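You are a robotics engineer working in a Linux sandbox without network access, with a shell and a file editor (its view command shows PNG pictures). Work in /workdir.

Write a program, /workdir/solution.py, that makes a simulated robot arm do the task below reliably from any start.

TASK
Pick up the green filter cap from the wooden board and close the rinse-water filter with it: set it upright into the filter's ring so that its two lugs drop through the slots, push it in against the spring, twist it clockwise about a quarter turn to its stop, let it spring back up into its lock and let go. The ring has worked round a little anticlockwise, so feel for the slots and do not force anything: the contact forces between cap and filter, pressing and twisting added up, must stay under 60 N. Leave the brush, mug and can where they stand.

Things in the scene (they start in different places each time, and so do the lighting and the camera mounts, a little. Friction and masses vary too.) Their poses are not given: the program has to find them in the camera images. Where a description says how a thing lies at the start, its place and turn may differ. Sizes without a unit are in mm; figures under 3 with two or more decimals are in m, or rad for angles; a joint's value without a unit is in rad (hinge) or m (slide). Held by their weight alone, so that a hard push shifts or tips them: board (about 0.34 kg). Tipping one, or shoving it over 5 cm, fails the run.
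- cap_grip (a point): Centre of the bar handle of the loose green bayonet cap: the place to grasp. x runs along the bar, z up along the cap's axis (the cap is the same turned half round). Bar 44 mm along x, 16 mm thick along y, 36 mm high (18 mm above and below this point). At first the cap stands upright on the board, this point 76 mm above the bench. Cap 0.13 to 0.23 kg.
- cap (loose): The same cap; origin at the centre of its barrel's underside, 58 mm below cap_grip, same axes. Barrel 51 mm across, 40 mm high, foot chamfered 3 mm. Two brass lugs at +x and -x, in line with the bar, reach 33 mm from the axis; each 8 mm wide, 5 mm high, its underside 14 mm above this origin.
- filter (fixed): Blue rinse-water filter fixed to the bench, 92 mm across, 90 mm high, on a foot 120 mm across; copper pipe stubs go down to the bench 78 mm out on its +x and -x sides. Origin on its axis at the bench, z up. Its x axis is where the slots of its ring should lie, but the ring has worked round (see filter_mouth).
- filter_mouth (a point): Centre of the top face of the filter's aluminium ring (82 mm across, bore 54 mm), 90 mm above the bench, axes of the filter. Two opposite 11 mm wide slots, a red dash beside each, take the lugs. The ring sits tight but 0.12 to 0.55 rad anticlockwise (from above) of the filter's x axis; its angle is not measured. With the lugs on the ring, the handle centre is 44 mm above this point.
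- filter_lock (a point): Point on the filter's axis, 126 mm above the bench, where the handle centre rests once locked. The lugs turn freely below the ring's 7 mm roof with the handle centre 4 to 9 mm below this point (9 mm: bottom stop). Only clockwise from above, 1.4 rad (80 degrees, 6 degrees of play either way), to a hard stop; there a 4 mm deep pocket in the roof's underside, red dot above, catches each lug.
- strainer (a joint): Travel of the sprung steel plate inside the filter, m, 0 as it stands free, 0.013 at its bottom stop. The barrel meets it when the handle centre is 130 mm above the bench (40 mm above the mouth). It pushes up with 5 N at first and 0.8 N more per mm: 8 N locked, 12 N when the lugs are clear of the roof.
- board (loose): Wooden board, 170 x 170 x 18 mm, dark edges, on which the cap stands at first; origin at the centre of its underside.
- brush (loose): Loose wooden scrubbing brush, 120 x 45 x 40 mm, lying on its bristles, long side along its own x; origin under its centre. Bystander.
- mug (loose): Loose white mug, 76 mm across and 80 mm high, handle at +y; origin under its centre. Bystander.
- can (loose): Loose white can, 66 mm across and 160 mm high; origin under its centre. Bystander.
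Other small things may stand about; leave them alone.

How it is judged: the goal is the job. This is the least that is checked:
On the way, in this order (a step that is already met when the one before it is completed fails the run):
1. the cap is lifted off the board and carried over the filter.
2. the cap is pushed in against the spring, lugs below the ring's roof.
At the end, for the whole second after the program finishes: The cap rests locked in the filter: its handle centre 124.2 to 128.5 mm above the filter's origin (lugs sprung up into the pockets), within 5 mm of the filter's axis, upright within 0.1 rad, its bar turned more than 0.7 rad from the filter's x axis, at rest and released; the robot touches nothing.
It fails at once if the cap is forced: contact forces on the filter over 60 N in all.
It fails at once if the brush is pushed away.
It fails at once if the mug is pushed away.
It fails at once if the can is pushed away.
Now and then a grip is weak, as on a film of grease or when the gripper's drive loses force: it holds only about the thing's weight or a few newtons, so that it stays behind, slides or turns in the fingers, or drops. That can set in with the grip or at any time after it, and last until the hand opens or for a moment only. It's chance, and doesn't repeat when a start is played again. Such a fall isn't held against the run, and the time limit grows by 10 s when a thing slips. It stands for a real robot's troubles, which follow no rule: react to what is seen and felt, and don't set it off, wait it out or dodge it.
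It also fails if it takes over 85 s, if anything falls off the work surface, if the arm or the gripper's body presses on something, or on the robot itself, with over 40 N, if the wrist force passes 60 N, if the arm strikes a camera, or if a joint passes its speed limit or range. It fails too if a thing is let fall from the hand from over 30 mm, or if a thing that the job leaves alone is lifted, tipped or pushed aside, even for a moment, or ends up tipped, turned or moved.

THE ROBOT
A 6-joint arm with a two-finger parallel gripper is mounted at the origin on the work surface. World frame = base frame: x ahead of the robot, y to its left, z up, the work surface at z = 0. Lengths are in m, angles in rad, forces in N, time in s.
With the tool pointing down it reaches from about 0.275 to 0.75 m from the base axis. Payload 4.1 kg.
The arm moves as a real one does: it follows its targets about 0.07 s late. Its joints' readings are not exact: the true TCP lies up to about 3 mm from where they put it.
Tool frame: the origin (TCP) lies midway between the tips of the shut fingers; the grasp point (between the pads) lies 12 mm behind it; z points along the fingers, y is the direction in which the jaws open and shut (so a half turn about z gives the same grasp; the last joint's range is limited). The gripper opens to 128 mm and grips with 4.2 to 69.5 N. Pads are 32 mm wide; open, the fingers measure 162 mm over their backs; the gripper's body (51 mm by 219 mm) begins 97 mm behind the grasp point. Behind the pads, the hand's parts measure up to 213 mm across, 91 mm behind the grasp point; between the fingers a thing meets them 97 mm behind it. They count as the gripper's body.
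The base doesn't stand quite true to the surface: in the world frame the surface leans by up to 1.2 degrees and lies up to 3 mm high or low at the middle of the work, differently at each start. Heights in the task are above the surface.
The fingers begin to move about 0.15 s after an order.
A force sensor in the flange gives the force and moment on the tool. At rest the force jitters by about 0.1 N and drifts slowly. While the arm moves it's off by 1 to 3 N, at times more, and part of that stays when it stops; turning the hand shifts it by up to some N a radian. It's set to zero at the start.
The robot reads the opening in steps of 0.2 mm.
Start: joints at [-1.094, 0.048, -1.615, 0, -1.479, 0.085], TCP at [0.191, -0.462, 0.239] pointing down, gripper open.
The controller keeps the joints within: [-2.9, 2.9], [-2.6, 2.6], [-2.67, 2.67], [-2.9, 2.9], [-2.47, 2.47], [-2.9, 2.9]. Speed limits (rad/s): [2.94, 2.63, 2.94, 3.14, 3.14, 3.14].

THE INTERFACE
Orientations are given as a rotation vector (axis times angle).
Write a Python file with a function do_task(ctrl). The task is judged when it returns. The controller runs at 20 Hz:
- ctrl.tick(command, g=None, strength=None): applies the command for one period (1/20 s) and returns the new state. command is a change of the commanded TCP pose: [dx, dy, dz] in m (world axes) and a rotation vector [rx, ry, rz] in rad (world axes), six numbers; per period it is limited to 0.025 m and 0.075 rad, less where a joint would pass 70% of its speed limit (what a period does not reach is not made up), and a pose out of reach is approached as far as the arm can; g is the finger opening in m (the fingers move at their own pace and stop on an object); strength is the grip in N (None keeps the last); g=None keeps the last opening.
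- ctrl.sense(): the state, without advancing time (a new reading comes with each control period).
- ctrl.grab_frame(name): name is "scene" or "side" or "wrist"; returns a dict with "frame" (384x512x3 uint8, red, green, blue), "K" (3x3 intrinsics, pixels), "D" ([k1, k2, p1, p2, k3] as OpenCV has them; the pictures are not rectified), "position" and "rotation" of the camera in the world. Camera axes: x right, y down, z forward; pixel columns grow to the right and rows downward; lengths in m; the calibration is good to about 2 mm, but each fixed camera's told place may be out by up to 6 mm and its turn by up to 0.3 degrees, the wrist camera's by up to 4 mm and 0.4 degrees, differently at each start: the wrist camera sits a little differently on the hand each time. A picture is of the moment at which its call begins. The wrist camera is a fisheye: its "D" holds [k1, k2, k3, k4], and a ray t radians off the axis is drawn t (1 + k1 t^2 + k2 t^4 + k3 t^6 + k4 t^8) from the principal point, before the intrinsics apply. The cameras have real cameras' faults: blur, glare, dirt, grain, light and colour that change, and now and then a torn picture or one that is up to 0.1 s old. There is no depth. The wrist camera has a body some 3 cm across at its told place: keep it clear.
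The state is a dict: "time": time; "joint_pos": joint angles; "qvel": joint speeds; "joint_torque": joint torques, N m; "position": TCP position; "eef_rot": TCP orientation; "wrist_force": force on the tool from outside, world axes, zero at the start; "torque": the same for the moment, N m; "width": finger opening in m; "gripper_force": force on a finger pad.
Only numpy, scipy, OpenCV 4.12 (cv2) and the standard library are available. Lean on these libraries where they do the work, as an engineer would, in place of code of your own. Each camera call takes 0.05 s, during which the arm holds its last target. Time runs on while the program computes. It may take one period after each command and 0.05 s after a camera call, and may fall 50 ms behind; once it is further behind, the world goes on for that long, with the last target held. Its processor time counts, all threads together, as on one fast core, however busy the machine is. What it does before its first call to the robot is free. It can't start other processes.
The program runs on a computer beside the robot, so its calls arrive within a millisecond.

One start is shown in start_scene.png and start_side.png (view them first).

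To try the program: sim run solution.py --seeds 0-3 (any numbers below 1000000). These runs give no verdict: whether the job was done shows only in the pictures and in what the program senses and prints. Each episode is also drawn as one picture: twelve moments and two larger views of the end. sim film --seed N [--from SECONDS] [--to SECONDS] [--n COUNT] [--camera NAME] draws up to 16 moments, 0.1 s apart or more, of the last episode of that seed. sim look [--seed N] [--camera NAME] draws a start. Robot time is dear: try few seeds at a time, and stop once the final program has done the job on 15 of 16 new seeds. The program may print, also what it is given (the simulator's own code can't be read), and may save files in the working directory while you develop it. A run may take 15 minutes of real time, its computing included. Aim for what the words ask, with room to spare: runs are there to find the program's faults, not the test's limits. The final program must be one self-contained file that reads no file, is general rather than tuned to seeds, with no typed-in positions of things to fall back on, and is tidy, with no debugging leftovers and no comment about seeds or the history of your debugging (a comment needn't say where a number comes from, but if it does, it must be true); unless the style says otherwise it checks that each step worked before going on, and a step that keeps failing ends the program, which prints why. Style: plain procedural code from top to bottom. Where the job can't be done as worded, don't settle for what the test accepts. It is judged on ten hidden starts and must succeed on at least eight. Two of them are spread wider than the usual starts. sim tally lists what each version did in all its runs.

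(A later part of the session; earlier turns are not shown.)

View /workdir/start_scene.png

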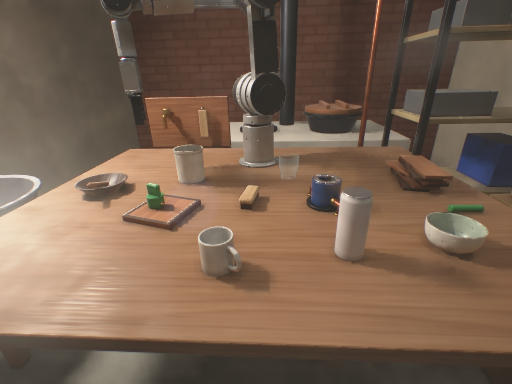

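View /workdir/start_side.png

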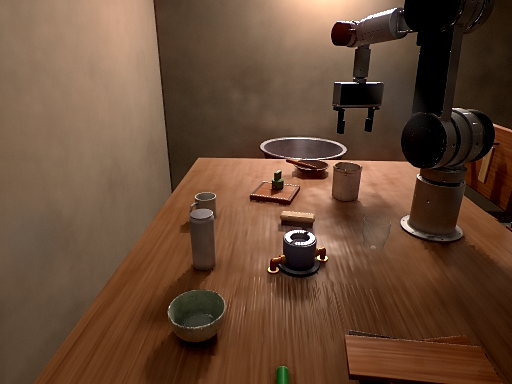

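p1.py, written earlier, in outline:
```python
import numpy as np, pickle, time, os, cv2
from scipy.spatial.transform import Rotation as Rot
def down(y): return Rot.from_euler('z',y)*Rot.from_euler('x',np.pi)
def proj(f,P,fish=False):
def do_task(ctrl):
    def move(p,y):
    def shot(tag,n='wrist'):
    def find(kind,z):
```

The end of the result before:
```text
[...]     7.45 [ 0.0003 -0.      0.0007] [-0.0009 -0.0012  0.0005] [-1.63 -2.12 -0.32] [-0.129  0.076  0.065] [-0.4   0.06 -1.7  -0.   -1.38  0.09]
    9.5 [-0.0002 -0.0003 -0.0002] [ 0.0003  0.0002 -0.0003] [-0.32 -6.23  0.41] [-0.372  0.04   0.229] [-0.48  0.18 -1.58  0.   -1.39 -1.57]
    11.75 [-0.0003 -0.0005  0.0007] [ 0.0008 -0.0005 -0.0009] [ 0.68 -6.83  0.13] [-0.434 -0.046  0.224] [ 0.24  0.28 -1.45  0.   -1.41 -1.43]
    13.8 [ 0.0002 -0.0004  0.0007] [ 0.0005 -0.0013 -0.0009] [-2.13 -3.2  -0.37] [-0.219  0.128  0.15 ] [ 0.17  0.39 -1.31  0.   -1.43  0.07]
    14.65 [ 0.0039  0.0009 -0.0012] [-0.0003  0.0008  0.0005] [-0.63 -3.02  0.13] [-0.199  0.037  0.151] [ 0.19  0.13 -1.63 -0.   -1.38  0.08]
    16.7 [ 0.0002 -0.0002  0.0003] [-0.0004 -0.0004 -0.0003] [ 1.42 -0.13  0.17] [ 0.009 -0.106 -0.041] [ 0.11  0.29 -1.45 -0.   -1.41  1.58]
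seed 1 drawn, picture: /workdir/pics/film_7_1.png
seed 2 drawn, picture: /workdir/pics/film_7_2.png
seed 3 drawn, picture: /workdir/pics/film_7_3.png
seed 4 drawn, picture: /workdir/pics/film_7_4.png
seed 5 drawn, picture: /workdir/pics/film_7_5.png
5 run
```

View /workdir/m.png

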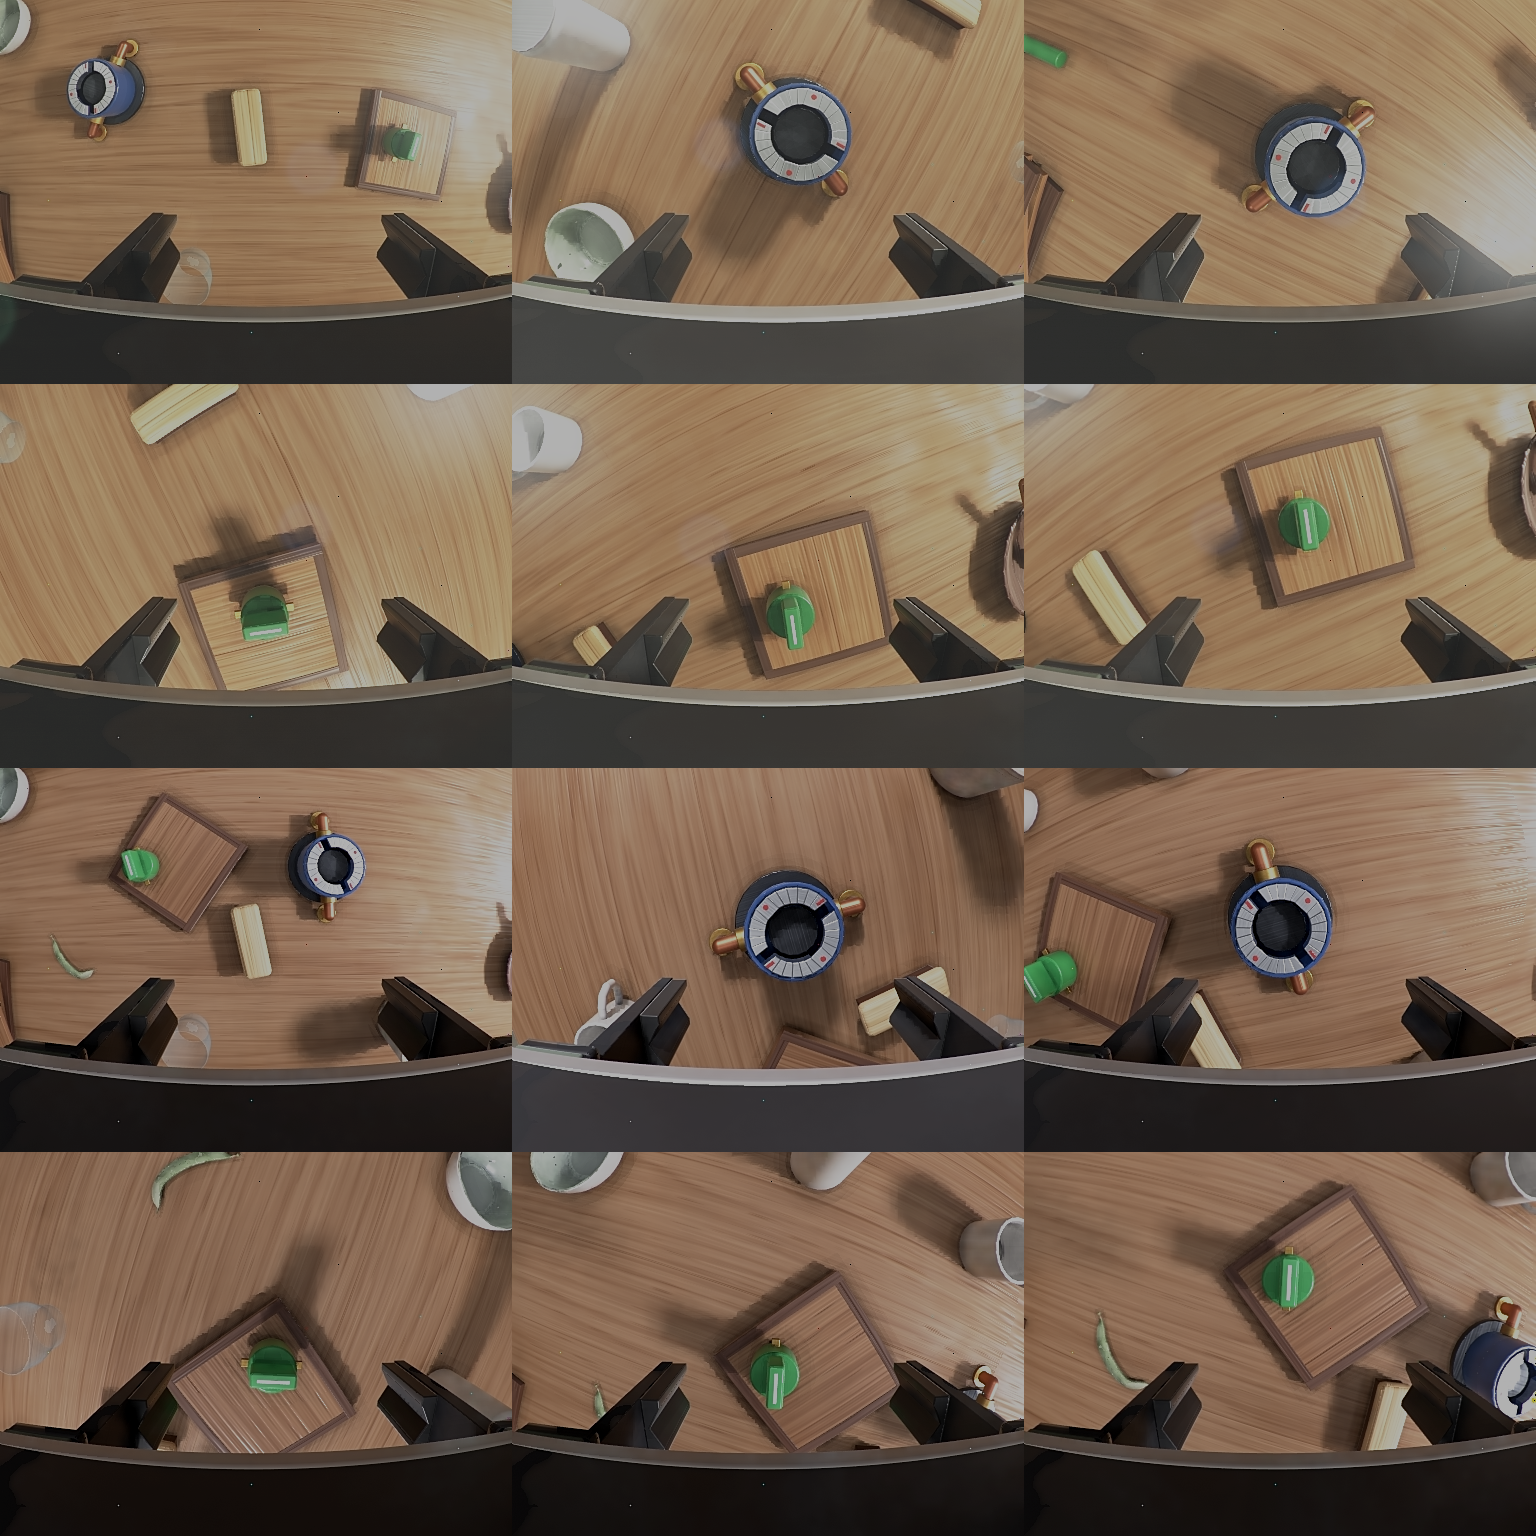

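```bash
cd /workdir; cat > z.py <<'E'
import pickle,cv2,numpy as np,sys
from p1 import proj
rows=[]
for i in range(5):
    d=pickle.load(open(f'd/v_{i}.pkl','rb'));fr=d['fr']
    r=[]
    for k in (3,5,9,11,13):
        c=d['fil'] if k<9 else d['cap']
        u,v=proj(fr[k],np.array([[*c,.09 if k<9 else .07]]),True)[0]
        h=70 if k<9 else 50
        r.append(cv2.resize(cv2.getRectSubPix(fr[k]['frame'],(2*h,2*h),(u,v))[...,::-1],(350,350),interpolation=cv2.INTER_CUBIC))
    rows.append(np.hstack(r))
cv2.imwrite('m.png',np.vstack(rows))
np.set_printoptions(precision=2,suppress=True,linewidth=200)
for s,q,y in d['log']:
    if 12.9<s['time']<15.2: print(round(s['time'],2),q*1000,(s['position']-q)*1000,s['wrist_force'],s['torque'])
E
python3 z.py
```

View /workdir/m.png

```text
12.95 [604.4   73.38 190.  ] [-2.38  1.78  1.04] [-1.7  -5.38 -0.45] [-0.31  0.1   0.22]
13.0 [606.13  71.98 190.  ] [-2.27  1.69  1.01] [-2.78 -5.09 -0.52] [-0.32  0.11  0.22]
13.05 [607.76  70.65 190.  ] [-2.13  1.58  1.  ] [-2.22 -3.92 -0.39] [-0.27  0.1   0.19]
13.1 [609.29  69.41 190.  ] [-1.97  1.46  0.97] [-2.35 -3.54 -0.9 ] [-0.3   0.11  0.18]
13.15 [610.69  68.27 190.  ] [-1.8   1.32  0.96] [-2.55 -3.73 -0.67] [-0.28  0.12  0.2 ]
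13.2 [611.96  67.25 190.  ] [-1.59  1.18  0.94] [-1.68 -3.11 -1.41] [-0.24  0.09  0.14]
13.25 [613.06  66.35 190.  ] [-1.38  1.01  0.92] [-2.1  -3.45 -0.36] [-0.27  0.11  0.17]
13.3 [614.    65.59 190.  ] [-1.14  0.8   0.89] [-2.12 -3.22 -0.24] [-0.23  0.08  0.14]
13.35 [614.76  64.97 190.  ] [-0.88  0.61  0.87] [-2.22 -3.34 -0.15] [-0.25  0.13  0.17]
13.4 [615.32  64.52 190.  ] [-0.59  0.41  0.86] [-2.55 -3.23  0.13] [-0.24  0.13  0.15]
13.45 [615.67  64.24 190.  ] [-0.31  0.17  0.85] [-1.92 -3.42 -0.1 ] [-0.24  0.12  0.15]
13.5 [615.78  64.14 190.  ] [ 0.01 -0.1   0.82] [-2.14 -3.44 -0.21] [-0.23  0.12  0.13]
13.55 [615.78  64.14 190.  ] [ 0.21 -0.24  0.79] [-2.33 -3.3  -0.23] [-0.21  0.13  0.15]
13.6 [615.78  64.14 190.  ] [ 0.2  -0.25  0.71] [-2.28 -3.03 -0.4 ] [-0.21  0.13  0.15]
13.65 [615.78  64.14 190.  ] [ 0.19 -0.26  0.71] [-2.14 -3.2  -0.37] [-0.21  0.13  0.16]
13.7 [615.78  64.14 190.  ] [ 0.21 -0.35  0.74] [-2.09 -3.14 -0.5 ] [-0.21  0.12  0.15]
13.75 [615.78  64.14 190.  ] [ 0.22 -0.39  0.74] [-2.03 -3.38 -0.33] [-0.22  0.12  0.16]
13.8 [615.78  64.14 190.  ] [ 0.22 -0.41  0.74] [-2.13 -3.2  -0.37] [-0.22  0.13  0.15]
13.95 [612.37  63.79 190.  ] [ 3.53 -0.07  0.66] [-1.15 -3.28  0.27] [-0.23  0.04  0.15]
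14.0 [603.23  62.84 190.  ] [11.32  0.78 -0.02] [ 0.04 -3.11  1.33] [-0.18 -0.03  0.14]
14.05 [590.    61.46 190.  ] [20.15  1.79 -1.56] [ 1.67 -3.6  -0.2 ] [-0.2  -0.2   0.15]
14.1 [574.31  59.82 190.  ] [25.72  2.37 -3.63] [ 0.3  -1.54 -0.01] [-0.14 -0.19  0.13]
14.15 [557.8  58.1 190. ] [26.47  2.38 -5.38] [-0.62 -2.92  0.04] [-0.19 -0.11  0.13]
14.2 [542.11  56.47 190.  ] [23.15  1.9  -6.05] [-0.82 -2.55 -0.99] [-0.23  0.03  0.13]
14.25 [528.88  55.09 190.  ] [17.25  1.2  -5.31] [-1.45 -3.32 -1.31] [-0.21  0.19  0.14]
14.3 [519.73  54.14 190.  ] [ 9.73  0.39 -3.41] [-3.16 -3.22 -1.17] [-0.26  0.27  0.15]
14.35 [516.32  53.78 190.  ] [ 0.89 -0.48 -0.82] [-4.59 -3.93 -0.9 ] [-0.24  0.38  0.15]
14.4 [516.32  53.78 190.  ] [-5.61 -1.04  2.02] [-4.76 -4.24  0.64] [-0.26  0.43  0.17]
14.45 [516.32  53.78 190.  ] [-5.92 -0.89  4.55] [-4.24 -3.67  0.65] [-0.25  0.34  0.16]
14.5 [516.32  53.78 190.  ] [-2.29 -0.2   5.7 ] [-2.73 -3.8   1.33] [-0.23  0.18  0.16]
14.55 [516.32  53.78 190.  ] [1.73 0.54 4.81] [-1.79 -3.63  1.54] [-0.21  0.07  0.18]
14.6 [516.32  53.78 190.  ] [3.89 0.95 2.13] [-1.04 -3.36  0.15] [-0.2   0.02  0.15]
14.65 [516.32  53.78 190.  ] [ 3.92  0.95 -1.17] [-0.63 -3.02  0.13] [-0.2   0.04  0.15]
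14.8 [516.5   53.69 190.  ] [ 0.    0.22 -4.71] [-2.19 -3.98 -0.1 ] [-0.22  0.14  0.18]
14.85 [517.    53.43 190.  ] [-0.85  0.34 -3.44] [-2.3  -3.49  0.47] [-0.18  0.17  0.15]
14.9 [517.81  53.   190.  ] [-1.24  0.61 -1.67] [-2.19 -3.65 -0.11] [-0.2   0.13  0.16]
14.95 [518.91  52.42 190.  ] [-1.44  0.9  -0.12] [-2.32 -3.33  0.42] [-0.18  0.17  0.17]
15.0 [520.27  51.71 190.  ] [-1.55  1.14  0.91] [-1.89 -2.96  0.16] [-0.22  0.16  0.17]
15.05 [521.89  50.86 190.  ] [-1.68  1.37  1.54] [-2.62 -2.37  0.49] [-0.18  0.17  0.17]
15.1 [523.72  49.89 190.  ] [-1.85  1.55  1.77] [-2.4  -2.17 -0.5 ] [-0.2   0.14  0.16]
15.15 [525.76  48.82 190.  ] [-2.1   1.68  1.66] [-1.85 -2.19  0.15] [-0.16  0.13  0.12]
```

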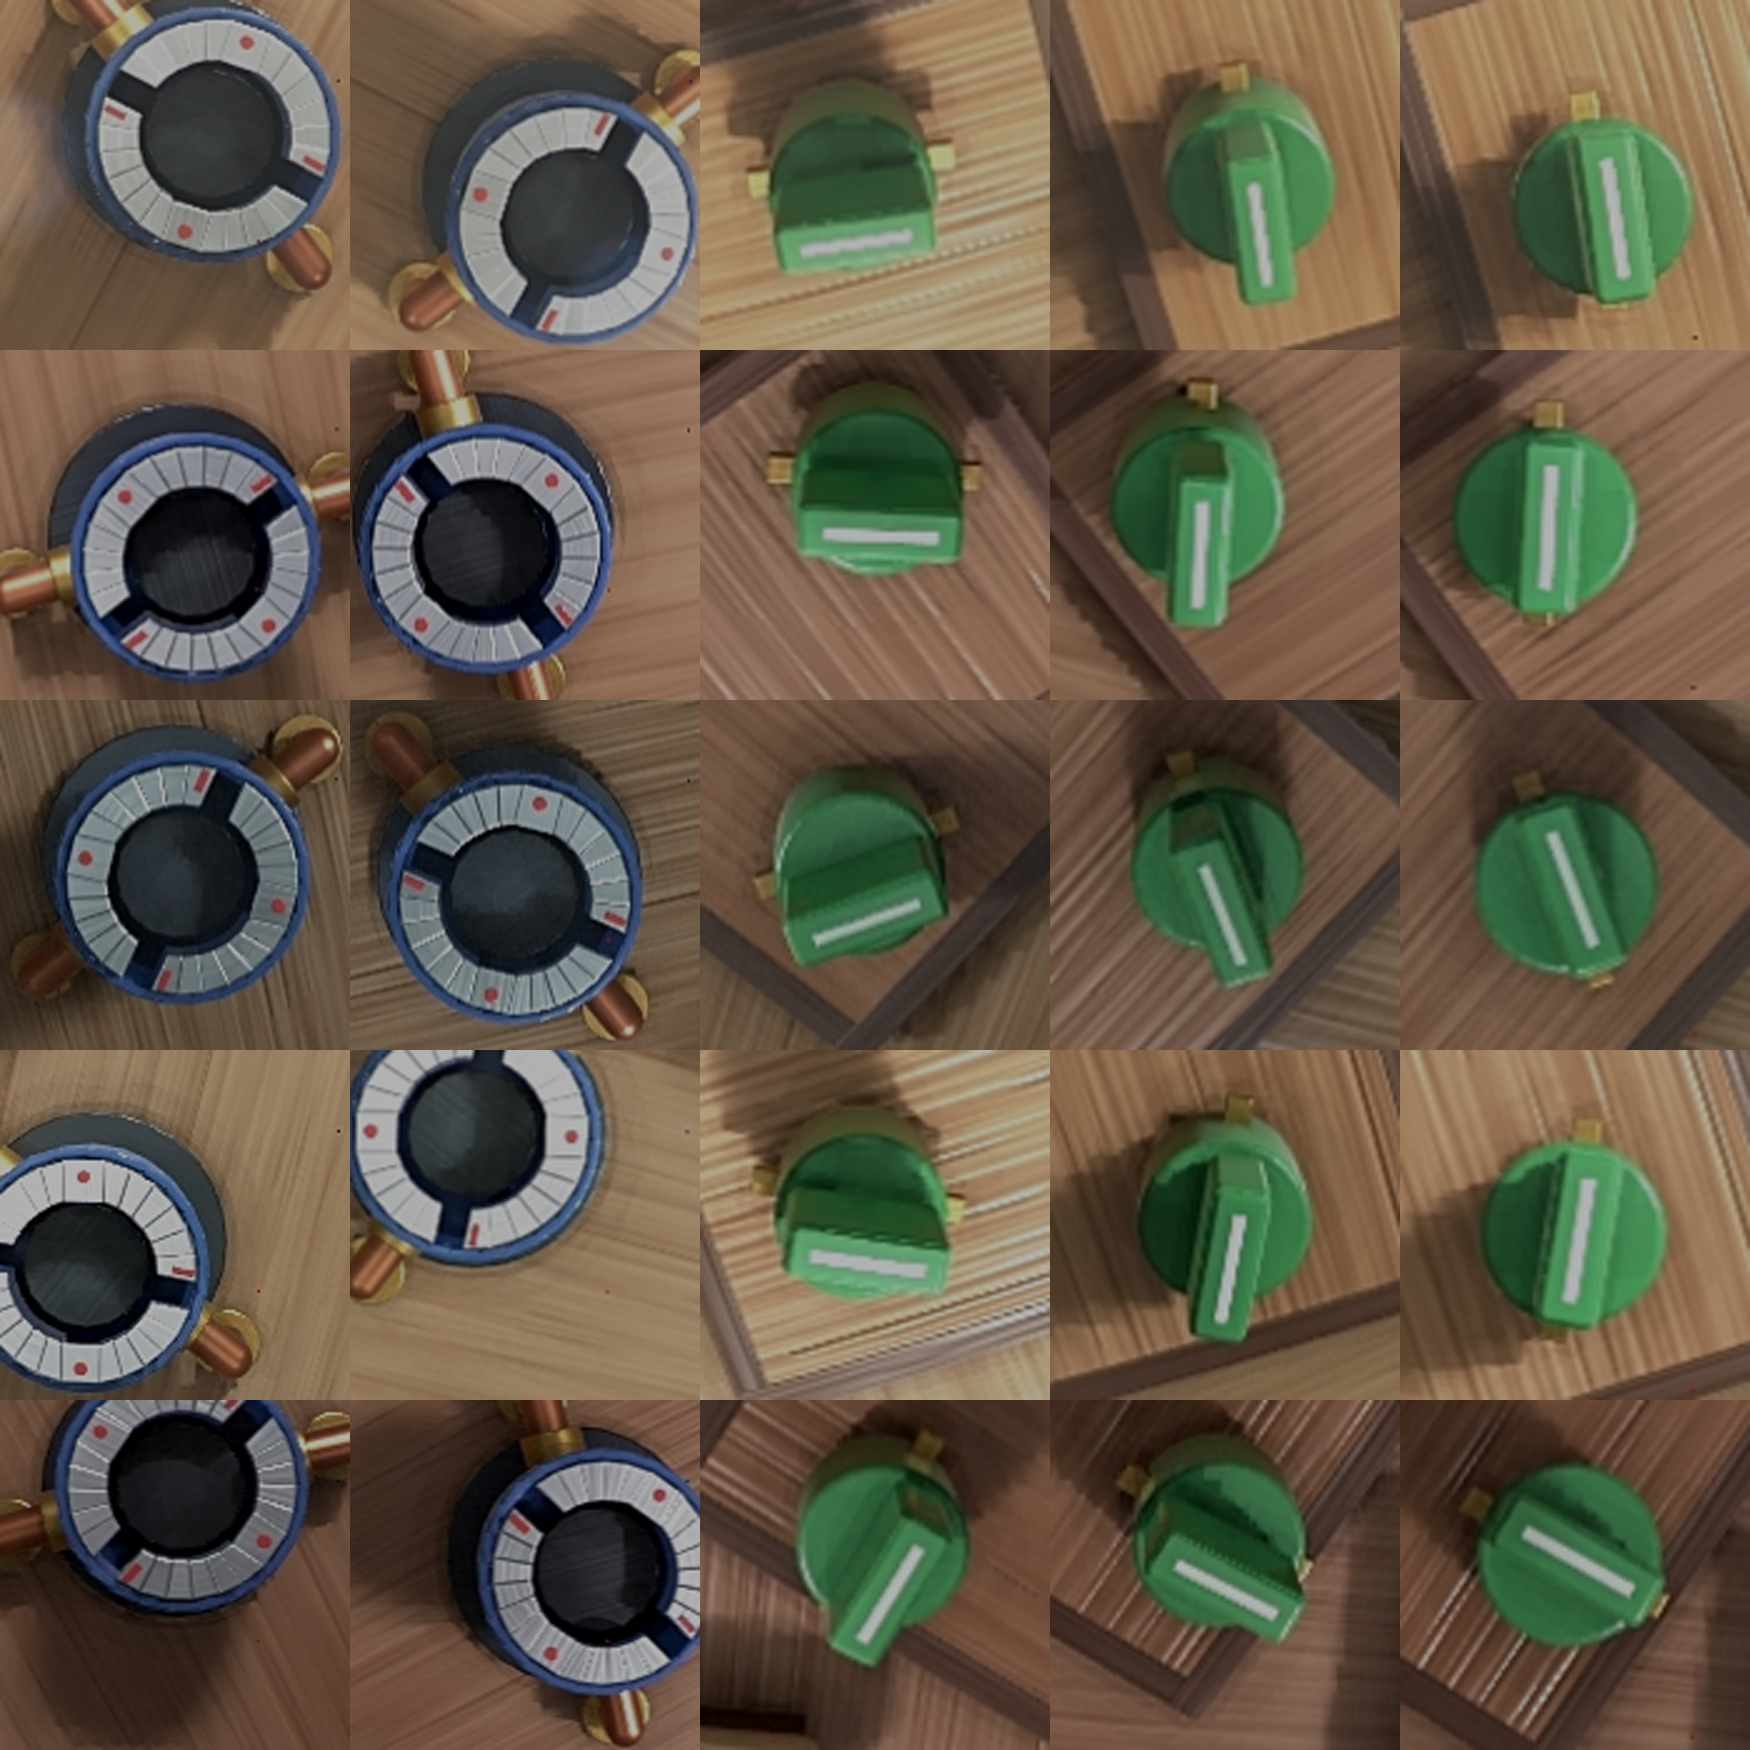

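```bash
cd /workdir; cat > per.py <<'E'
import cv2
import numpy as np
from scipy.spatial.transform import Rotation as Rot
cv2.setNumThreads(1)
def project(view, points):
    local = Rot.from_rotvec(view["rotation"]).inv().apply(points.reshape(-1, 3) - view["position"])
    local[:, 2] = np.maximum(local[:, 2], 1e-3)
    K, D = np.asarray(view["K"], float), np.asarray(view["D"], float)
    if len(D) == 4:
        pixels = cv2.fisheye.distortPoints((local[:, :2] / local[:, 2:])[None], K, D)
    else:
        pixels = cv2.projectPoints(local, np.zeros(3), np.zeros(3), K, D)[0]
    return pixels.reshape(*points.shape[:-1], 2).astype(np.float32)
def plan_view(view, centre, half, step):
    ticks = np.arange(-half, half + 1) * step
    x, y = np.meshgrid(ticks, ticks)
    points = centre + np.dstack([x, y, 0 * x])
    return cv2.remap(view["frame"].astype(np.float32), project(view, points), None, cv2.INTER_LINEAR)
def greenness(im):
    l=np.log(np.maximum(im,0)+8); return l[...,1]-np.maximum(l[...,0],l[...,2])
def soft(d): return 0.5+0.5*np.tanh(d/0.0007)
def ring_pattern(x,y):
    r=np.hypot(x,y)
    return soft(r-.027)*soft(.041-r)*soft(abs(y)-.0055), r<.045
SL,SW=.016,.002
def stripe_pattern(x,y):
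    return soft(SL-abs(x))*soft(SW-abs(y)), (abs(x)<.0205)&(abs(y)<.006)
from scipy.optimize import least_squares
from scipy.ndimage import map_coordinates
def fit(view,guess,pattern,size,green=False,search=.04):
    step=.001;n=int(size/step);half=n+int(search/step)
    top=plan_view(view,guess,half,step);red=np.ascontiguousarray(top[...,0])
    x,y=np.meshgrid(*[np.arange(-n,n+1)*step]*2)
    g=np.clip(greenness(top)/.2,0,1)
    best=(-1,)
    for a in np.arange(0,np.pi,np.pi/24):
        t,m=pattern(x*np.cos(a)+y*np.sin(a),y*np.cos(a)-x*np.sin(a))
        m=m.astype(np.float32);t=t.astype(np.float32)
        sc=np.nan_to_num(cv2.matchTemplate(red,t,cv2.TM_CCOEFF_NORMED,mask=m),posinf=0,neginf=0)
        if green:
            w=m*(1-t);sc*=cv2.matchTemplate(g,w/w.sum(),cv2.TM_CCORR)
        _,v,_,loc=cv2.minMaxLoc(sc)
        if v>best[0]: best=(v,a,(np.array(loc)+n-half)*step)
    t,m=pattern(x,y);t=t[m];x=x[m];y=y[m]
    t=(t-t.mean())/t.std()
    img=cv2.GaussianBlur(view['frame'][...,0].astype(np.float32),(0,0),.6)
    def res(p):
        c,s=np.cos(p[3]),np.sin(p[3])
        uv=project(view,p[:3]+np.c_[c*x-s*y,s*x+c*y,0*x])
        v=map_coordinates(img,uv.T[::-1],order=1,mode='nearest')
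        return (v-v.mean())/(v.std()+1e-6)-t
    p0=np.r_[guess+np.r_[best[2],0],best[1]]
    sc=np.array([.001,.001,.003,.03])
    r=least_squares(lambda q:res(p0+(q-1)*sc),np.ones(4),diff_step=.05,max_nfev=20)
    return p0+(r.x-1)*sc,1-np.mean(r.fun**2)/2,best[0]
if __name__=='__main__':
    import pickle,time
    np.set_printoptions(precision=2,suppress=True,linewidth=200)
    for i in range(5):
        d=pickle.load(open(f'd/v_{i}.pkl','rb'));print(i)
        for tag in('fil','cap'):
            A=[];B=[]
            for f in d['fr']:
                if f['tag']!=tag: continue
                t0=time.process_time()
                p,q,b=fit(f,np.r_[d[tag],.09],ring_pattern,.046) if tag=='fil' else fit(f,np.r_[d[tag],.094],stripe_pattern,.022,True)
                print(tag,p[:3]*1000,round(p[3],3),round(q,2),round(b,2),round(time.process_time()-t0,2))
                ray=p[:3]-f['position'];ray/=np.linalg.norm(ray);Pm=np.eye(3)-np.outer(ray,ray)
                Rt=Rot.from_rotvec(f['s']['eef_rot']).as_matrix()
                A.append(np.c_[Pm,-Pm@Rt[:,:2]]);B.append(Pm@f['position'])
                if tag=='fil': A.append([[0,0,.3,0,0]]);B.append([.3*p[2]])
            A=np.vstack(A);B=np.concatenate(B);s=np.linalg.lstsq(A,B)[0];print('  ->',s*1000,np.abs(A@s-B).max()*1000)
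E
python3 per.py
```

```text
0
fil [541.93 265.06  91.7 ] -0.0 0.96 0.95 0.15
fil [541.9  265.06  91.66] 0.0 0.96 0.94 0.16
fil [540.96 259.81  90.77] -0.002 0.95 0.94 0.17
fil [540.96 259.79  90.79] -0.002 0.95 0.94 0.18
fil [546.06 259.11  90.87] 0.001 0.96 0.95 0.15
fil [546.08 259.11  90.75] 0.001 0.96 0.95 0.16
  -> [543.95 262.07  91.09   3.61  -0.54] 0.1821568148559806
cap [ 451.83 -229.34   79.2 ] 2.867 0.92 0.76 0.1
cap [ 451.62 -229.74   78.1 ] 2.867 0.92 0.76 0.1
cap [ 442.94 -217.83   71.12] 2.861 0.99 0.88 0.1
cap [ 442.91 -217.82   71.25] 2.86 0.99 0.88 0.11
cap [ 448.69 -220.96   69.02] 2.864 0.98 0.9 0.08
cap [ 448.68 -220.91   69.58] 2.863 0.98 0.9 0.09
cap [ 456.86 -212.59   77.18] 2.862 0.98 0.89 0.1
cap [ 456.84 -212.94   78.08] 2.861 0.98 0.89 0.09
  -> [ 454.65 -221.08   91.42    3.48   -0.45] 0.151466758515989
1
fil [518.41 -96.95  86.29] 0.462 0.95 0.88 0.18
fil [518.39 -96.97  86.31] 0.461 0.95 0.88 0.19
fil [516.57 -96.48  85.45] 0.459 0.95 0.87 0.17
fil [516.57 -96.48  85.46] 0.459 0.95 0.87 0.16
fil [516.09 -98.05  85.55] 0.458 0.95 0.87 0.16
fil [516.09 -98.05  85.49] 0.458 0.95 0.87 0.16
  -> [517.22 -97.49  85.76   0.81   0.95] 0.16517647064903315
cap [525.6  187.75  77.21] 0.295 0.98 0.87 0.09
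cap [525.59 187.88  77.54] 0.294 0.98 0.87 0.09
cap [513.54 191.69  71.84] 0.302 0.99 0.82 0.09
cap [513.54 191.68  71.82] 0.302 0.99 0.82 0.09
cap [521.28 194.62  76.72] 0.298 0.99 0.85 0.09
cap [521.26 194.66  77.69] 0.298 0.99 0.85 0.09
cap [520.52 201.02  80.75] 0.312 0.99 0.89 0.09
cap [520.61 201.    80.87] 0.311 0.99 0.89 0.09
  -> [522.84 194.69  96.02   0.47   0.85] 0.15367202178770412
2
fil [ 541.47 -133.19   89.91] 0.912 0.93 0.9 0.18
fil [ 541.47 -133.2    89.96] 0.912 0.94 0.9 0.18
fil [ 535.78 -130.64   90.26] 0.911 0.94 0.91 0.16
fil [ 535.78 -130.63   90.27] 0.911 0.94 0.91 0.17
fil [ 533.12 -136.09   90.07] 0.912 0.94 0.92 0.18
fil [ 533.11 -136.09   90.08] 0.912 0.94 0.91 0.26
  -> [ 537.27 -134.69   90.09    2.42    3.66] 0.08588711059301368
cap [659.41 192.3   87.97] 0.662 0.97 0.91 0.11
cap [658.43 195.06  95.1 ] 0.662 0.95 0.91 0.08
cap [647.42 196.48  68.62] 0.653 0.97 0.85 0.09
cap [647.64 196.56  69.07] 0.652 0.97 0.86 0.09
cap [656.05 199.3   68.88] 0.658 0.98 0.89 0.09
cap [656.06 199.34  69.46] 0.658 0.98 0.89 0.08
cap [660.33 207.93  77.29] 0.653 0.98 0.88 0.09
cap [660.51 207.82  78.02] 0.651 0.98 0.88 0.09
  -> [660.65 198.34  95.43   2.38   3.32] 0.2165356731997914
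3
fil [687.71 193.62  87.33] 0.047 0.96 0.92 0.17
fil [687.68 193.59  87.39] 0.047 0.96 0.92 0.16
fil [686.53 194.12  86.98] 0.048 0.96 0.91 0.17
fil [686.55 194.12  86.96] 0.048 0.96 0.91 0.17
fil [685.88 193.17  86.87] 0.048 0.95 0.9 0.16
fil [685.89 193.17  86.79] 0.048 0.94 0.89 0.15
  -> [686.78 193.36  87.05   0.02   0.9 ] 0.11470357336385018
cap [ 451.02 -213.38   82.73] 2.567 0.96 0.81 0.09
cap [ 451.02 -213.36   82.74] 2.567 0.97 0.82 0.09
cap [ 447.56 -205.35   82.46] 2.561 0.99 0.86 0.08
cap [ 447.46 -205.32   82.22] 2.561 0.99 0.86 0.08
cap [ 452.72 -207.16   82.33] 2.561 0.99 0.89 0.08
cap [ 452.59 -207.15   81.51] 2.561 0.99 0.88 0.08
cap [ 454.85 -203.8    87.26] 2.556 0.99 0.86 0.09
cap [ 454.88 -203.73   87.07] 2.555 0.99 0.85 0.09
  -> [ 453.41 -207.58   98.54   -0.22    0.6 ] 0.35821916521802666
4
fil [ 458.49 -278.45   81.2 ] 0.322 0.94 0.82 0.15
fil [ 458.47 -278.43   81.22] 0.323 0.94 0.82 0.16
fil [ 461.45 -278.36   80.74] 0.326 0.93 0.81 0.17
fil [ 461.45 -278.37   80.71] 0.328 0.93 0.81 0.16
fil [ 461.38 -275.31   79.94] 0.323 0.93 0.8 0.16
fil [ 461.39 -275.29   79.97] 0.324 0.93 0.8 0.16
  -> [ 459.9  -276.82   80.63   -2.11   -0.59] 0.20777200488843878
cap [580.6   56.05  74.71] 1.165 0.99 0.92 0.1
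cap [580.68  55.49  72.88] 1.166 0.99 0.91 0.09
cap [572.66  59.44  72.98] 1.175 0.98 0.86 0.09
cap [573.25  59.62  74.57] 1.175 0.98 0.86 0.09
cap [579.79  59.43  71.5 ] 1.17 0.98 0.9 0.08
cap [579.69  59.31  70.6 ] 1.17 0.98 0.9 0.08
cap [576.51  65.29  77.65] 1.173 0.99 0.93 0.09
cap [576.5   65.23  77.75] 1.174 0.99 0.92 0.09
  -> [578.25  61.2   94.66  -2.28  -0.44] 0.3611068409949125
```

```bash
cd /workdir; cat > solution.py <<'E'
"""Close the rinse-water filter with its bayonet cap.

The cameras give the filter's mouth, its slots and the cap's bar; the wrist
force sensor guides the insertion, the twist and the rise into the lock.
Lengths are in m, angles in rad, forces in N. The tool always points down and
"yaw" is the heading of its x axis, anticlockwise from above.
"""
import cv2
import numpy as np
from scipy.ndimage import map_coordinates
from scipy.optimize import least_squares
from scipy.spatial.transform import Rotation

DT = 0.05
UP = np.array([0.0, 0.0, 1.0])

# Heights above the bench.
MOUTH_Z = 0.090
STRIPE_Z = 0.094        # white stripe on top of the bar, cap on the board
LOOK_Z = 0.190          # TCP: the fingertips clear the can
CARRY_Z = 0.225         # TCP: the cap's foot clears the can
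SURVEY = np.array([0.42, 0.0, 0.36])    # TCP from which the wrist camera sees the work area

# Heights of the handle centre above the mouth.
H_ABOVE = 0.068
H_ON_RING = 0.044
H_LOCKED = 0.036
H_BOTTOM = 0.027

STRIPE_OVER_HANDLE = 0.018
HANDLE_OVER_TCP = 0.009     # a slightly high grasp keeps the hand's body above the can
BAR = 0.016
TWIST = 1.4

OPEN, AJAR, GRIP = 0.128, 0.044, 55.0
ATTEMPTS = 4


class Setback(Exception):
    """A step did not work; the text says how."""


# ------------------------------------------------------------------ motion

def wrap_half(angle):
    """The equivalent angle within a quarter turn of zero, for things the same turned half round."""
    return (angle + np.pi / 2) % np.pi - np.pi / 2


def heading(yaw):
    return np.array([np.cos(yaw), np.sin(yaw), 0.0])


def azimuth(point):
    return np.arctan2(point[1], point[0])


def pointing_down(yaw):
    return Rotation.from_euler("xz", [np.pi, yaw])


def tool_rotation(state):
    return Rotation.from_rotvec(state["eef_rot"])


def tool_yaw(arm):
    """The measured yaw, on the same branch as the commanded one."""
    return arm["yaw"] + wrap_half(azimuth(tool_rotation(arm["state"]).apply([1, 0, 0])) - arm["yaw"])


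def command(arm, position, yaw):
    """Send one period's target."""
    rotation = pointing_down(yaw)
    change = np.r_[position - arm["position"], (rotation * arm["rotation"].inv()).as_rotvec()]
    state = arm["ctrl"].tick(change, g=arm["opening"], strength=GRIP)
    arm.update(position=np.array(position), yaw=yaw, rotation=rotation, state=state)


def hold(arm, seconds):
    """Stand still; return the mean wrist force and moment."""
    readings = []
    for _ in range(round(seconds / DT)):
        command(arm, arm["position"], arm["yaw"])
        readings.append(wrench(arm))
    return np.mean(readings, axis=0)


def wrench(arm):
    return np.r_[arm["state"]["wrist_force"], arm["state"]["torque"]]


def move(arm, goal, yaw=None, speed=0.4, stop=None):
    """Minimum-jerk straight move. Returns False if stop() cut it short."""
    start, start_yaw = arm["position"], arm["yaw"]
    turn = 0.0 if yaw is None else yaw - start_yaw
    distance = np.linalg.norm(goal - start)
    duration = max(1.875 * distance / speed, 1.875 * abs(turn) / 1.45, 2.8 * np.sqrt(distance), 0.3)
    for u in np.linspace(0, 1, int(duration / DT) + 2)[1:]:
        share = u ** 3 * (10 - 15 * u + 6 * u * u)
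        command(arm, start + share * (goal - start), start_yaw + share * turn)
        if stop and stop():
            return False
    return True


def at_height(point, z):
    return np.array([point[0], point[1], z])


def trim(arm, goal):
    """Take out the servo's standing error in x and y."""
    hold(arm, 0.2)
    error = np.clip(goal - arm["state"]["position"], -0.002, 0.002)
    move(arm, arm["position"] + at_height(error, 0.0))


def set_fingers(arm, opening):
    """Order an opening and wait until the fingers stand."""
    arm["opening"] = opening
    hold(arm, 0.3)
    for _ in range(40):
        before = arm["state"]["width"]
        hold(arm, 0.1)
        if abs(arm["state"]["width"] - before) < 0.0003:
            return


# ------------------------------------------------------------------ vision

def grab(arm, name="wrist"):
    """A picture; the wrist camera's place is corrected by its measured mounting error."""
    view = dict(arm["ctrl"].grab_frame(name))
    view["tcp"] = np.array(arm["state"]["position"])
    view["tool"] = tool_rotation(arm["state"])
    if name == "wrist":
        view["position"] = view["position"] + view["tool"].apply(arm["camera_shift"])
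    return view


def project(view, points):
    """Pixels of an array of world points."""
    local = Rotation.from_rotvec(view["rotation"]).inv().apply(points.reshape(-1, 3) - view["position"])
    local[:, 2] = np.maximum(local[:, 2], 1e-3)
    K, D = np.asarray(view["K"], float), np.asarray(view["D"], float)
    if len(D) == 4:
        pixels = cv2.fisheye.distortPoints((local[:, :2] / local[:, 2:])[None], K, D)
    else:
        pixels = cv2.projectPoints(local, np.zeros(3), np.zeros(3), K, D)[0]
    return pixels.reshape(*points.shape[:-1], 2).astype(np.float32)


def dominance(image, channel):
    """Log ratio of one colour channel to the stronger of the other two."""
    level = np.log(image + 8.0)
    return level[..., channel] - np.delete(level, channel, axis=-1).max(axis=-1)


def colour_peaks(views, channel, z):
    """The places within reach, best first, where the cameras agree on a colour at height z."""
    x, y = np.meshgrid(np.arange(0.15, 0.80, 0.005), np.arange(-0.55, 0.55, 0.005))
    points = np.dstack([x, y, np.full_like(x, z)])
    score = np.zeros_like(x)
    for view in views:
        colour = dominance(cv2.GaussianBlur(view["frame"].astype(np.float32), (0, 0), 1.5), channel)
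        seen = cv2.remap(colour, project(view, points), None, cv2.INTER_LINEAR)
        score += np.sqrt(cv2.GaussianBlur(np.clip(seen, 0, 0.4), (0, 0), 2.5) + 0.002)
    score[(np.hypot(x, y) < 0.27) | (np.hypot(x, y) > 0.77)] = 0
    peaks = []
    for _ in range(3):
        peaks.append(points.reshape(-1, 3)[score.argmax()])
        score[np.hypot(x - peaks[-1][0], y - peaks[-1][1]) < 0.08] = 0
    return peaks


def inside(depth):
    """Soft edge: 1 where depth is positive, 0 where it is negative."""
    return 0.5 + 0.5 * np.tanh(depth / 0.0007)


def ring_pattern(x, y):
    """Brightness of the slotted ring in its own plane, and where that holds."""
    r = np.hypot(x, y)
    return inside(r - 0.027) * inside(0.041 - r) * inside(abs(y) - 0.0055), r < 0.045


def stripe_pattern(x, y):
    """Brightness of the bar's top with its white stripe, and where that holds."""
    return inside(0.015 - abs(x)) * inside(0.002 - abs(y)), (abs(x) < 0.0205) & (abs(y) < 0.006)


RING = {"pattern": ring_pattern, "half_mm": 46, "on_green": False, "good": 0.75}
STRIPE = {"pattern": stripe_pattern, "half_mm": 22, "on_green": True, "good": 0.80}


def millimetre_grid(half_mm):
    ticks = np.arange(-half_mm, half_mm + 1) * 0.001
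    return np.meshgrid(ticks, ticks)


def search_mark(view, mark, guess, reach_mm=50):
    """Rough pose (x, y, z, yaw) of a level mark, by template matching in a plan view."""
    x, y = millimetre_grid(mark["half_mm"] + reach_mm)
    pixels = project(view, guess + np.dstack([x, y, 0 * x]))
    plan = cv2.remap(view["frame"].astype(np.float32), pixels, None, cv2.INTER_LINEAR)
    red = np.ascontiguousarray(plan[..., 0])
    green = np.clip(dominance(plan, 1) / 0.15, 0, 1)
    x, y = millimetre_grid(mark["half_mm"])
    best, pose = -np.inf, None
    for yaw in np.arange(0, np.pi, np.pi / 24):
        c, s = np.cos(yaw), np.sin(yaw)
        shade, mask = (a.astype(np.float32) for a in mark["pattern"](c * x + s * y, c * y - s * x))
        score = cv2.matchTemplate(red, shade, cv2.TM_CCOEFF_NORMED, mask=mask)
        score[~(abs(score) <= 1)] = 0
        if mark["on_green"]:
            border = mask * (1 - shade)
            score *= cv2.matchTemplate(green, border / border.sum(), cv2.TM_CCORR)
        _, top, _, place = cv2.minMaxLoc(score)
        if top > best:
            best, pose = top, np.r_[guess[:2] + (np.array(place) - reach_mm) * 0.001, guess[2], yaw]
    return pose if best > 0.35 else None


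def fit_mark(view, mark, pose):
    """Refine a mark's pose against the picture; None if it does not match."""
    x, y = millimetre_grid(mark["half_mm"])
    shade, mask = mark["pattern"](x, y)
    shade, points = shade[mask], np.dstack([x, y, 0 * x])[mask]
    shade = (shade - shade.mean()) / shade.std()
    red = cv2.GaussianBlur(view["frame"][..., 0].astype(np.float32), (0, 0), 0.6)
    units = np.array([0.001, 0.001, 0.003, 0.03])

    def misfit(scaled):
        trial = pose + (scaled - 1) * units
        pixels = project(view, trial[:3] + Rotation.from_euler("z", trial[3]).apply(points))
        seen = map_coordinates(red, pixels.T[::-1], order=1, mode="nearest")
        return (seen - seen.mean()) / (seen.std() + 1e-6) - shade

    def slopes(scaled):
        return np.column_stack([(misfit(scaled + d) - misfit(scaled - d)) / 0.2 for d in 0.1 * np.eye(4)])

    fit = least_squares(misfit, np.ones(4), slopes, max_nfev=15, ftol=1e-4)
    correlation = 1 - np.mean(fit.fun ** 2) / 2
    return pose + (fit.x - 1) * units if correlation > mark["good"] else None


def sight(arm, mark, guess):
    """Pose of a mark, once two pictures agree on it, and the last picture; None if it is not there."""
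    found = []
    for _ in range(5):
        view = grab(arm)
        pose = fit_mark(view, mark, found[-1]) if found else None
        if pose is None:
            pose = search_mark(view, mark, guess)
            pose = None if pose is None else fit_mark(view, mark, pose)
        if pose is None:
            continue
        for other in found:
            apart = np.linalg.norm(np.diff(project(view, np.array([pose[:3], other[:3]])), axis=0))
            turn = wrap_half(other[3] - pose[3])
            if apart < 0.7 and abs(turn) < 0.025:
                return np.r_[(pose[:3] + other[:3]) / 2, pose[3] + turn / 2], view
        found.append(pose)
    return None


def look_from(arm, mark, guess, yaw, back):
    """Sight a mark with the tool's axis `back` short of it, along the tool's x axis."""
    arm["opening"] = OPEN
    move(arm, at_height(guess, LOOK_Z + max(0.0, guess[2] - 0.12)) - back * heading(yaw), yaw)
    hold(arm, 0.3)
    return sight(arm, mark, guess)


def find_filter(arm, places):
    """Centre of the mouth and yaw of the slots.

    The two looks are half a turn apart, so the wrist camera's mounting error
    drops out of their mean; their difference measures it for later use.
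    """
    for place in places:
        yaw = azimuth(place) - np.pi / 2
        first = look_from(arm, RING, at_height(place, MOUTH_Z), yaw, 0.0)
        second = first and look_from(arm, RING, first[0][:3], yaw + np.pi, 0.0)
        if second:
            (a, _), (b, view) = first, second
            arm["camera_shift"] = view["tool"].inv().apply(at_height(a - b, 0.0) / 2)
            return (a[:3] + b[:3]) / 2, a[3] + wrap_half(b[3] - a[3]) / 2
    raise Setback("the filter's ring was not found")


def measure_cap(arm, guess, preferred_yaw):
    """Handle centre and bar yaw from two lines of sight, ending above the bar; None if it is not there."""
    yaw = azimuth(guess) + np.clip(arm["yaw"] - azimuth(guess), -0.8, 0.8)
    first = look_from(arm, STRIPE, guess, yaw, 0.075)
    if not first:
        return None
    yaw = preferred_yaw + wrap_half(first[0][3] - preferred_yaw)
    second = look_from(arm, STRIPE, first[0][:3], yaw, 0.0)
    if not second:
        return None
    across, offsets = [], []
    for pose, view in (first, second):
        ray = pose[:3] - view["position"]
        across.append(np.eye(3) - np.outer(ray, ray) / (ray @ ray))
        offsets.append(across[-1] @ view["position"])
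    stripe = np.linalg.lstsq(np.vstack(across), np.concatenate(offsets), rcond=None)[0]
    bar_yaw = yaw + (wrap_half(first[0][3] - yaw) + wrap_half(second[0][3] - yaw)) / 2
    return stripe - STRIPE_OVER_HANDLE * UP, bar_yaw


def survey(arm):
    """Pictures of the whole work area from all three cameras."""
    arm["opening"] = OPEN
    views = [grab(arm, "scene"), grab(arm, "side")]
    move(arm, SURVEY, 0.0)
    hold(arm, 0.15)
    return views + [grab(arm)]


def stripe_in_hand(arm):
    """Where the stripe is seen in the tool frame; None if the cap is not there."""
    guess = arm["state"]["position"] + (HANDLE_OVER_TCP + STRIPE_OVER_HANDLE) * UP
    seen = sight(arm, STRIPE, guess)
    return seen and seen[1]["tool"].inv().apply(seen[0][:3] - seen[1]["tcp"])


# ------------------------------------------------------------------ handling

def handle_height(arm, mouth):
    return arm["state"]["position"][2] + HANDLE_OVER_TCP - mouth[2]


def grasp(arm, handle, yaw):
    goal = handle - HANDLE_OVER_TCP * UP
    move(arm, at_height(goal, arm["position"][2]), yaw)
    set_fingers(arm, AJAR)
    move(arm, goal + 0.035 * UP)
    trim(arm, goal)
    tare = hold(arm, 0.1)
    move(arm, at_height(arm["position"], goal[2]), speed=0.07, stop=lambda: wrench(arm)[2] - tare[2] > 8)
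    hold(arm, 0.2)
    print("hand open", stripe_in_hand(arm), arm["state"]["position"] - goal)
    set_fingers(arm, 0.0)
    print("hand shut", stripe_in_hand(arm), arm["state"]["width"])


def give_way(load):
    """One period's sideways step that eases a sideways force."""
    size = np.linalg.norm(load[:2])
    return at_height(load, 0.0) / max(size, 1e-6) * min(0.00004 * max(size - 3.0, 0.0), 0.0002)


def press(arm, tare, force, floor):
    for _ in range(200):
        load = wrench(arm) - tare
        if load[2] > force or arm["state"]["position"][2] < floor:
            return
        sink = np.clip(0.00005 * (force - load[2]), 0.00015, 0.0006)
        command(arm, arm["position"] + give_way(load) - sink * UP, arm["yaw"])


def do_task(ctrl):
    cv2.setNumThreads(1)
    state = ctrl.sense()
    arm = {"ctrl": ctrl, "state": state, "position": np.array(state["position"]),
           "rotation": tool_rotation(state), "yaw": azimuth(tool_rotation(state).apply([1, 0, 0])),
           "opening": OPEN, "camera_shift": np.zeros(3)}
    views = survey(arm)
    mouth, slots = find_filter(arm, colour_peaks(views, 2, 0.05))
    slots = azimuth(mouth) + 0.75 + wrap_half(slots - azimuth(mouth) - 0.75)
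    print(ctrl.sense()["time"], "mouth", mouth, slots, arm["camera_shift"])
    place = colour_peaks(views, 1, 0.055)[0]
    handle, yaw = measure_cap(arm, at_height(place, STRIPE_Z), azimuth(place) + 0.4)
    print(ctrl.sense()["time"], "cap", handle, yaw)
    grasp(arm, handle, yaw)
    move(arm, arm["position"] + 0.015 * UP)
    hold(arm, 0.2)
    print("lifted", stripe_in_hand(arm))
    move(arm, at_height(arm["position"], CARRY_Z))
    move(arm, at_height(mouth, CARRY_Z), slots)
    move(arm, mouth + (H_ABOVE - HANDLE_OVER_TCP) * UP)
    trim(arm, mouth)
    print(ctrl.sense()["time"], "above", stripe_in_hand(arm))
    tare = hold(arm, 0.3)
    press(arm, tare, 8, mouth[2] + 0.01)
    print(ctrl.sense()["time"], "h", handle_height(arm, mouth))
    press(arm, tare, 20, mouth[2] + 0.01)
    hold(arm, 0.3)
    print(ctrl.sense()["time"], "h", handle_height(arm, mouth))
    move(arm, arm["position"] + 0.003 * UP)
    t2 = hold(arm, 0.3)
    while slots - arm["yaw"] < 1.6:
        load = wrench(arm) - t2
        if load[5] > 0.6:
            break
        command(arm, arm["position"] + give_way(load), arm["yaw"] - (0.025 if slots - arm["yaw"] < 1.25 else 0.006))
    hold(arm, 0.3)
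    print(ctrl.sense()["time"], "turned", slots - arm["yaw"], slots - tool_yaw(arm))
    move(arm, arm["position"], arm["yaw"] + 0.05)
    for _ in range(50):
        command(arm, arm["position"] + 0.0003 * UP, arm["yaw"])
        if wrench(arm)[2] - tare[2] < 0:
            break
    print(ctrl.sense()["time"], "h", handle_height(arm, mouth))
    set_fingers(arm, AJAR)
    move(arm, at_height(arm["position"], LOOK_Z))
    handle, yaw = measure_cap(arm, mouth + 0.054 * UP, arm["yaw"])
    print(ctrl.sense()["time"], "end", handle - mouth, slots - yaw)
E
cat > wrap.txt <<'E'


import pickle as _pk, os as _os, traceback as _tb
_do = do_task
class _Rec:
    def __init__(s,c): s.c=c; s.log=[]; s.fr=[]; s.cmd=np.zeros(6)
    def tick(s,cmd,g=None,strength=None):
        st=s.c.tick(cmd,g=g,strength=strength); s.cmd=s.cmd+cmd; s.log.append((st,s.cmd,g)); return st
    def sense(s): return s.c.sense()
    def grab_frame(s,n):
        st=s.c.sense(); f=s.c.grab_frame(n); s.fr.append(dict(f,name=n,s=st)); return f
def do_task(ctrl):
    np.set_printoptions(precision=4,suppress=True)
    r=_Rec(ctrl); s0=ctrl.sense()
    k=0
    while True:
        try: fd=open('d/r_%d.pkl'%k,'xb'); break
        except FileExistsError: k+=1
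    print('LOG',k)
    try: _do(r)
    except Exception: print(_tb.format_exc())
    finally: _pk.dump(dict(log=r.log,fr=r.fr,s0=s0),fd); fd.close()
E
cat > plot.py <<'E'
import pickle,sys,numpy as np
from scipy.spatial.transform import Rotation as R
d=pickle.load(open(f'd/r_{sys.argv[1]}.pkl','rb'));a,b=map(float,sys.argv[2:4]);n=int(sys.argv[4]) if len(sys.argv)>4 else 1
np.set_printoptions(precision=2,suppress=True,linewidth=220,floatmode='fixed')
yw=lambda s:np.arctan2(*R.from_rotvec(s['eef_rot']).apply([1,0,0])[1::-1])
for s,c,g in d['log'][::n]:
    if a<=s['time']<=b: print('%.2f'%s['time'],s['position']*1000,(d['s0']['position']+c[:3]-s['position'])*1000,'%.3f %.3f'%(yw(s),yw(d['s0'])+c[5]),s['wrist_force'],s['torque'],'%.1f %.1f'%(s['width']*1000,s['gripper_force']))
E
cat solution.py wrap.txt > dbg.py; sim run dbg.py --seeds 1
```

```text
seed 1: ran (42.2 s, 0.65 s of it while the program computed)
  peaks (forces smoothed over 0.04 s; joint_speed as a share of its limit): {'wrist_N': 22.62, 'joint_speed': 0.45}
  printed:
    LOG 0
    10.3083 mouth [ 0.5373 -0.1346  0.0897] 0.9115965787855793 [0.0029 0.0034 0.    ]
    13.4583 cap [0.6608 0.1988 0.0763] 0.6574908979925671
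    hand open [-0.0008  0.0008 -0.0213] [-0.0008 -0.0002  0.0003]
    hand shut [-0.0031  0.0008 -0.0168] 0.015732
    lifted [-0.0032  0.0006 -0.0167]
    22.7083 above None
    28.0 h 0.03960917592998667
    29.6 h 0.030120341533724088
    35.25 turned 1.520000000000001 1.5160939834746432
    37.1 h 0.03917330120558837
    40.9 end [ 0.0021 -0.001   0.0401] 1.4690460744294391
seed 1 drawn, picture: /workdir/pics/film_8_1.png
1 run
```

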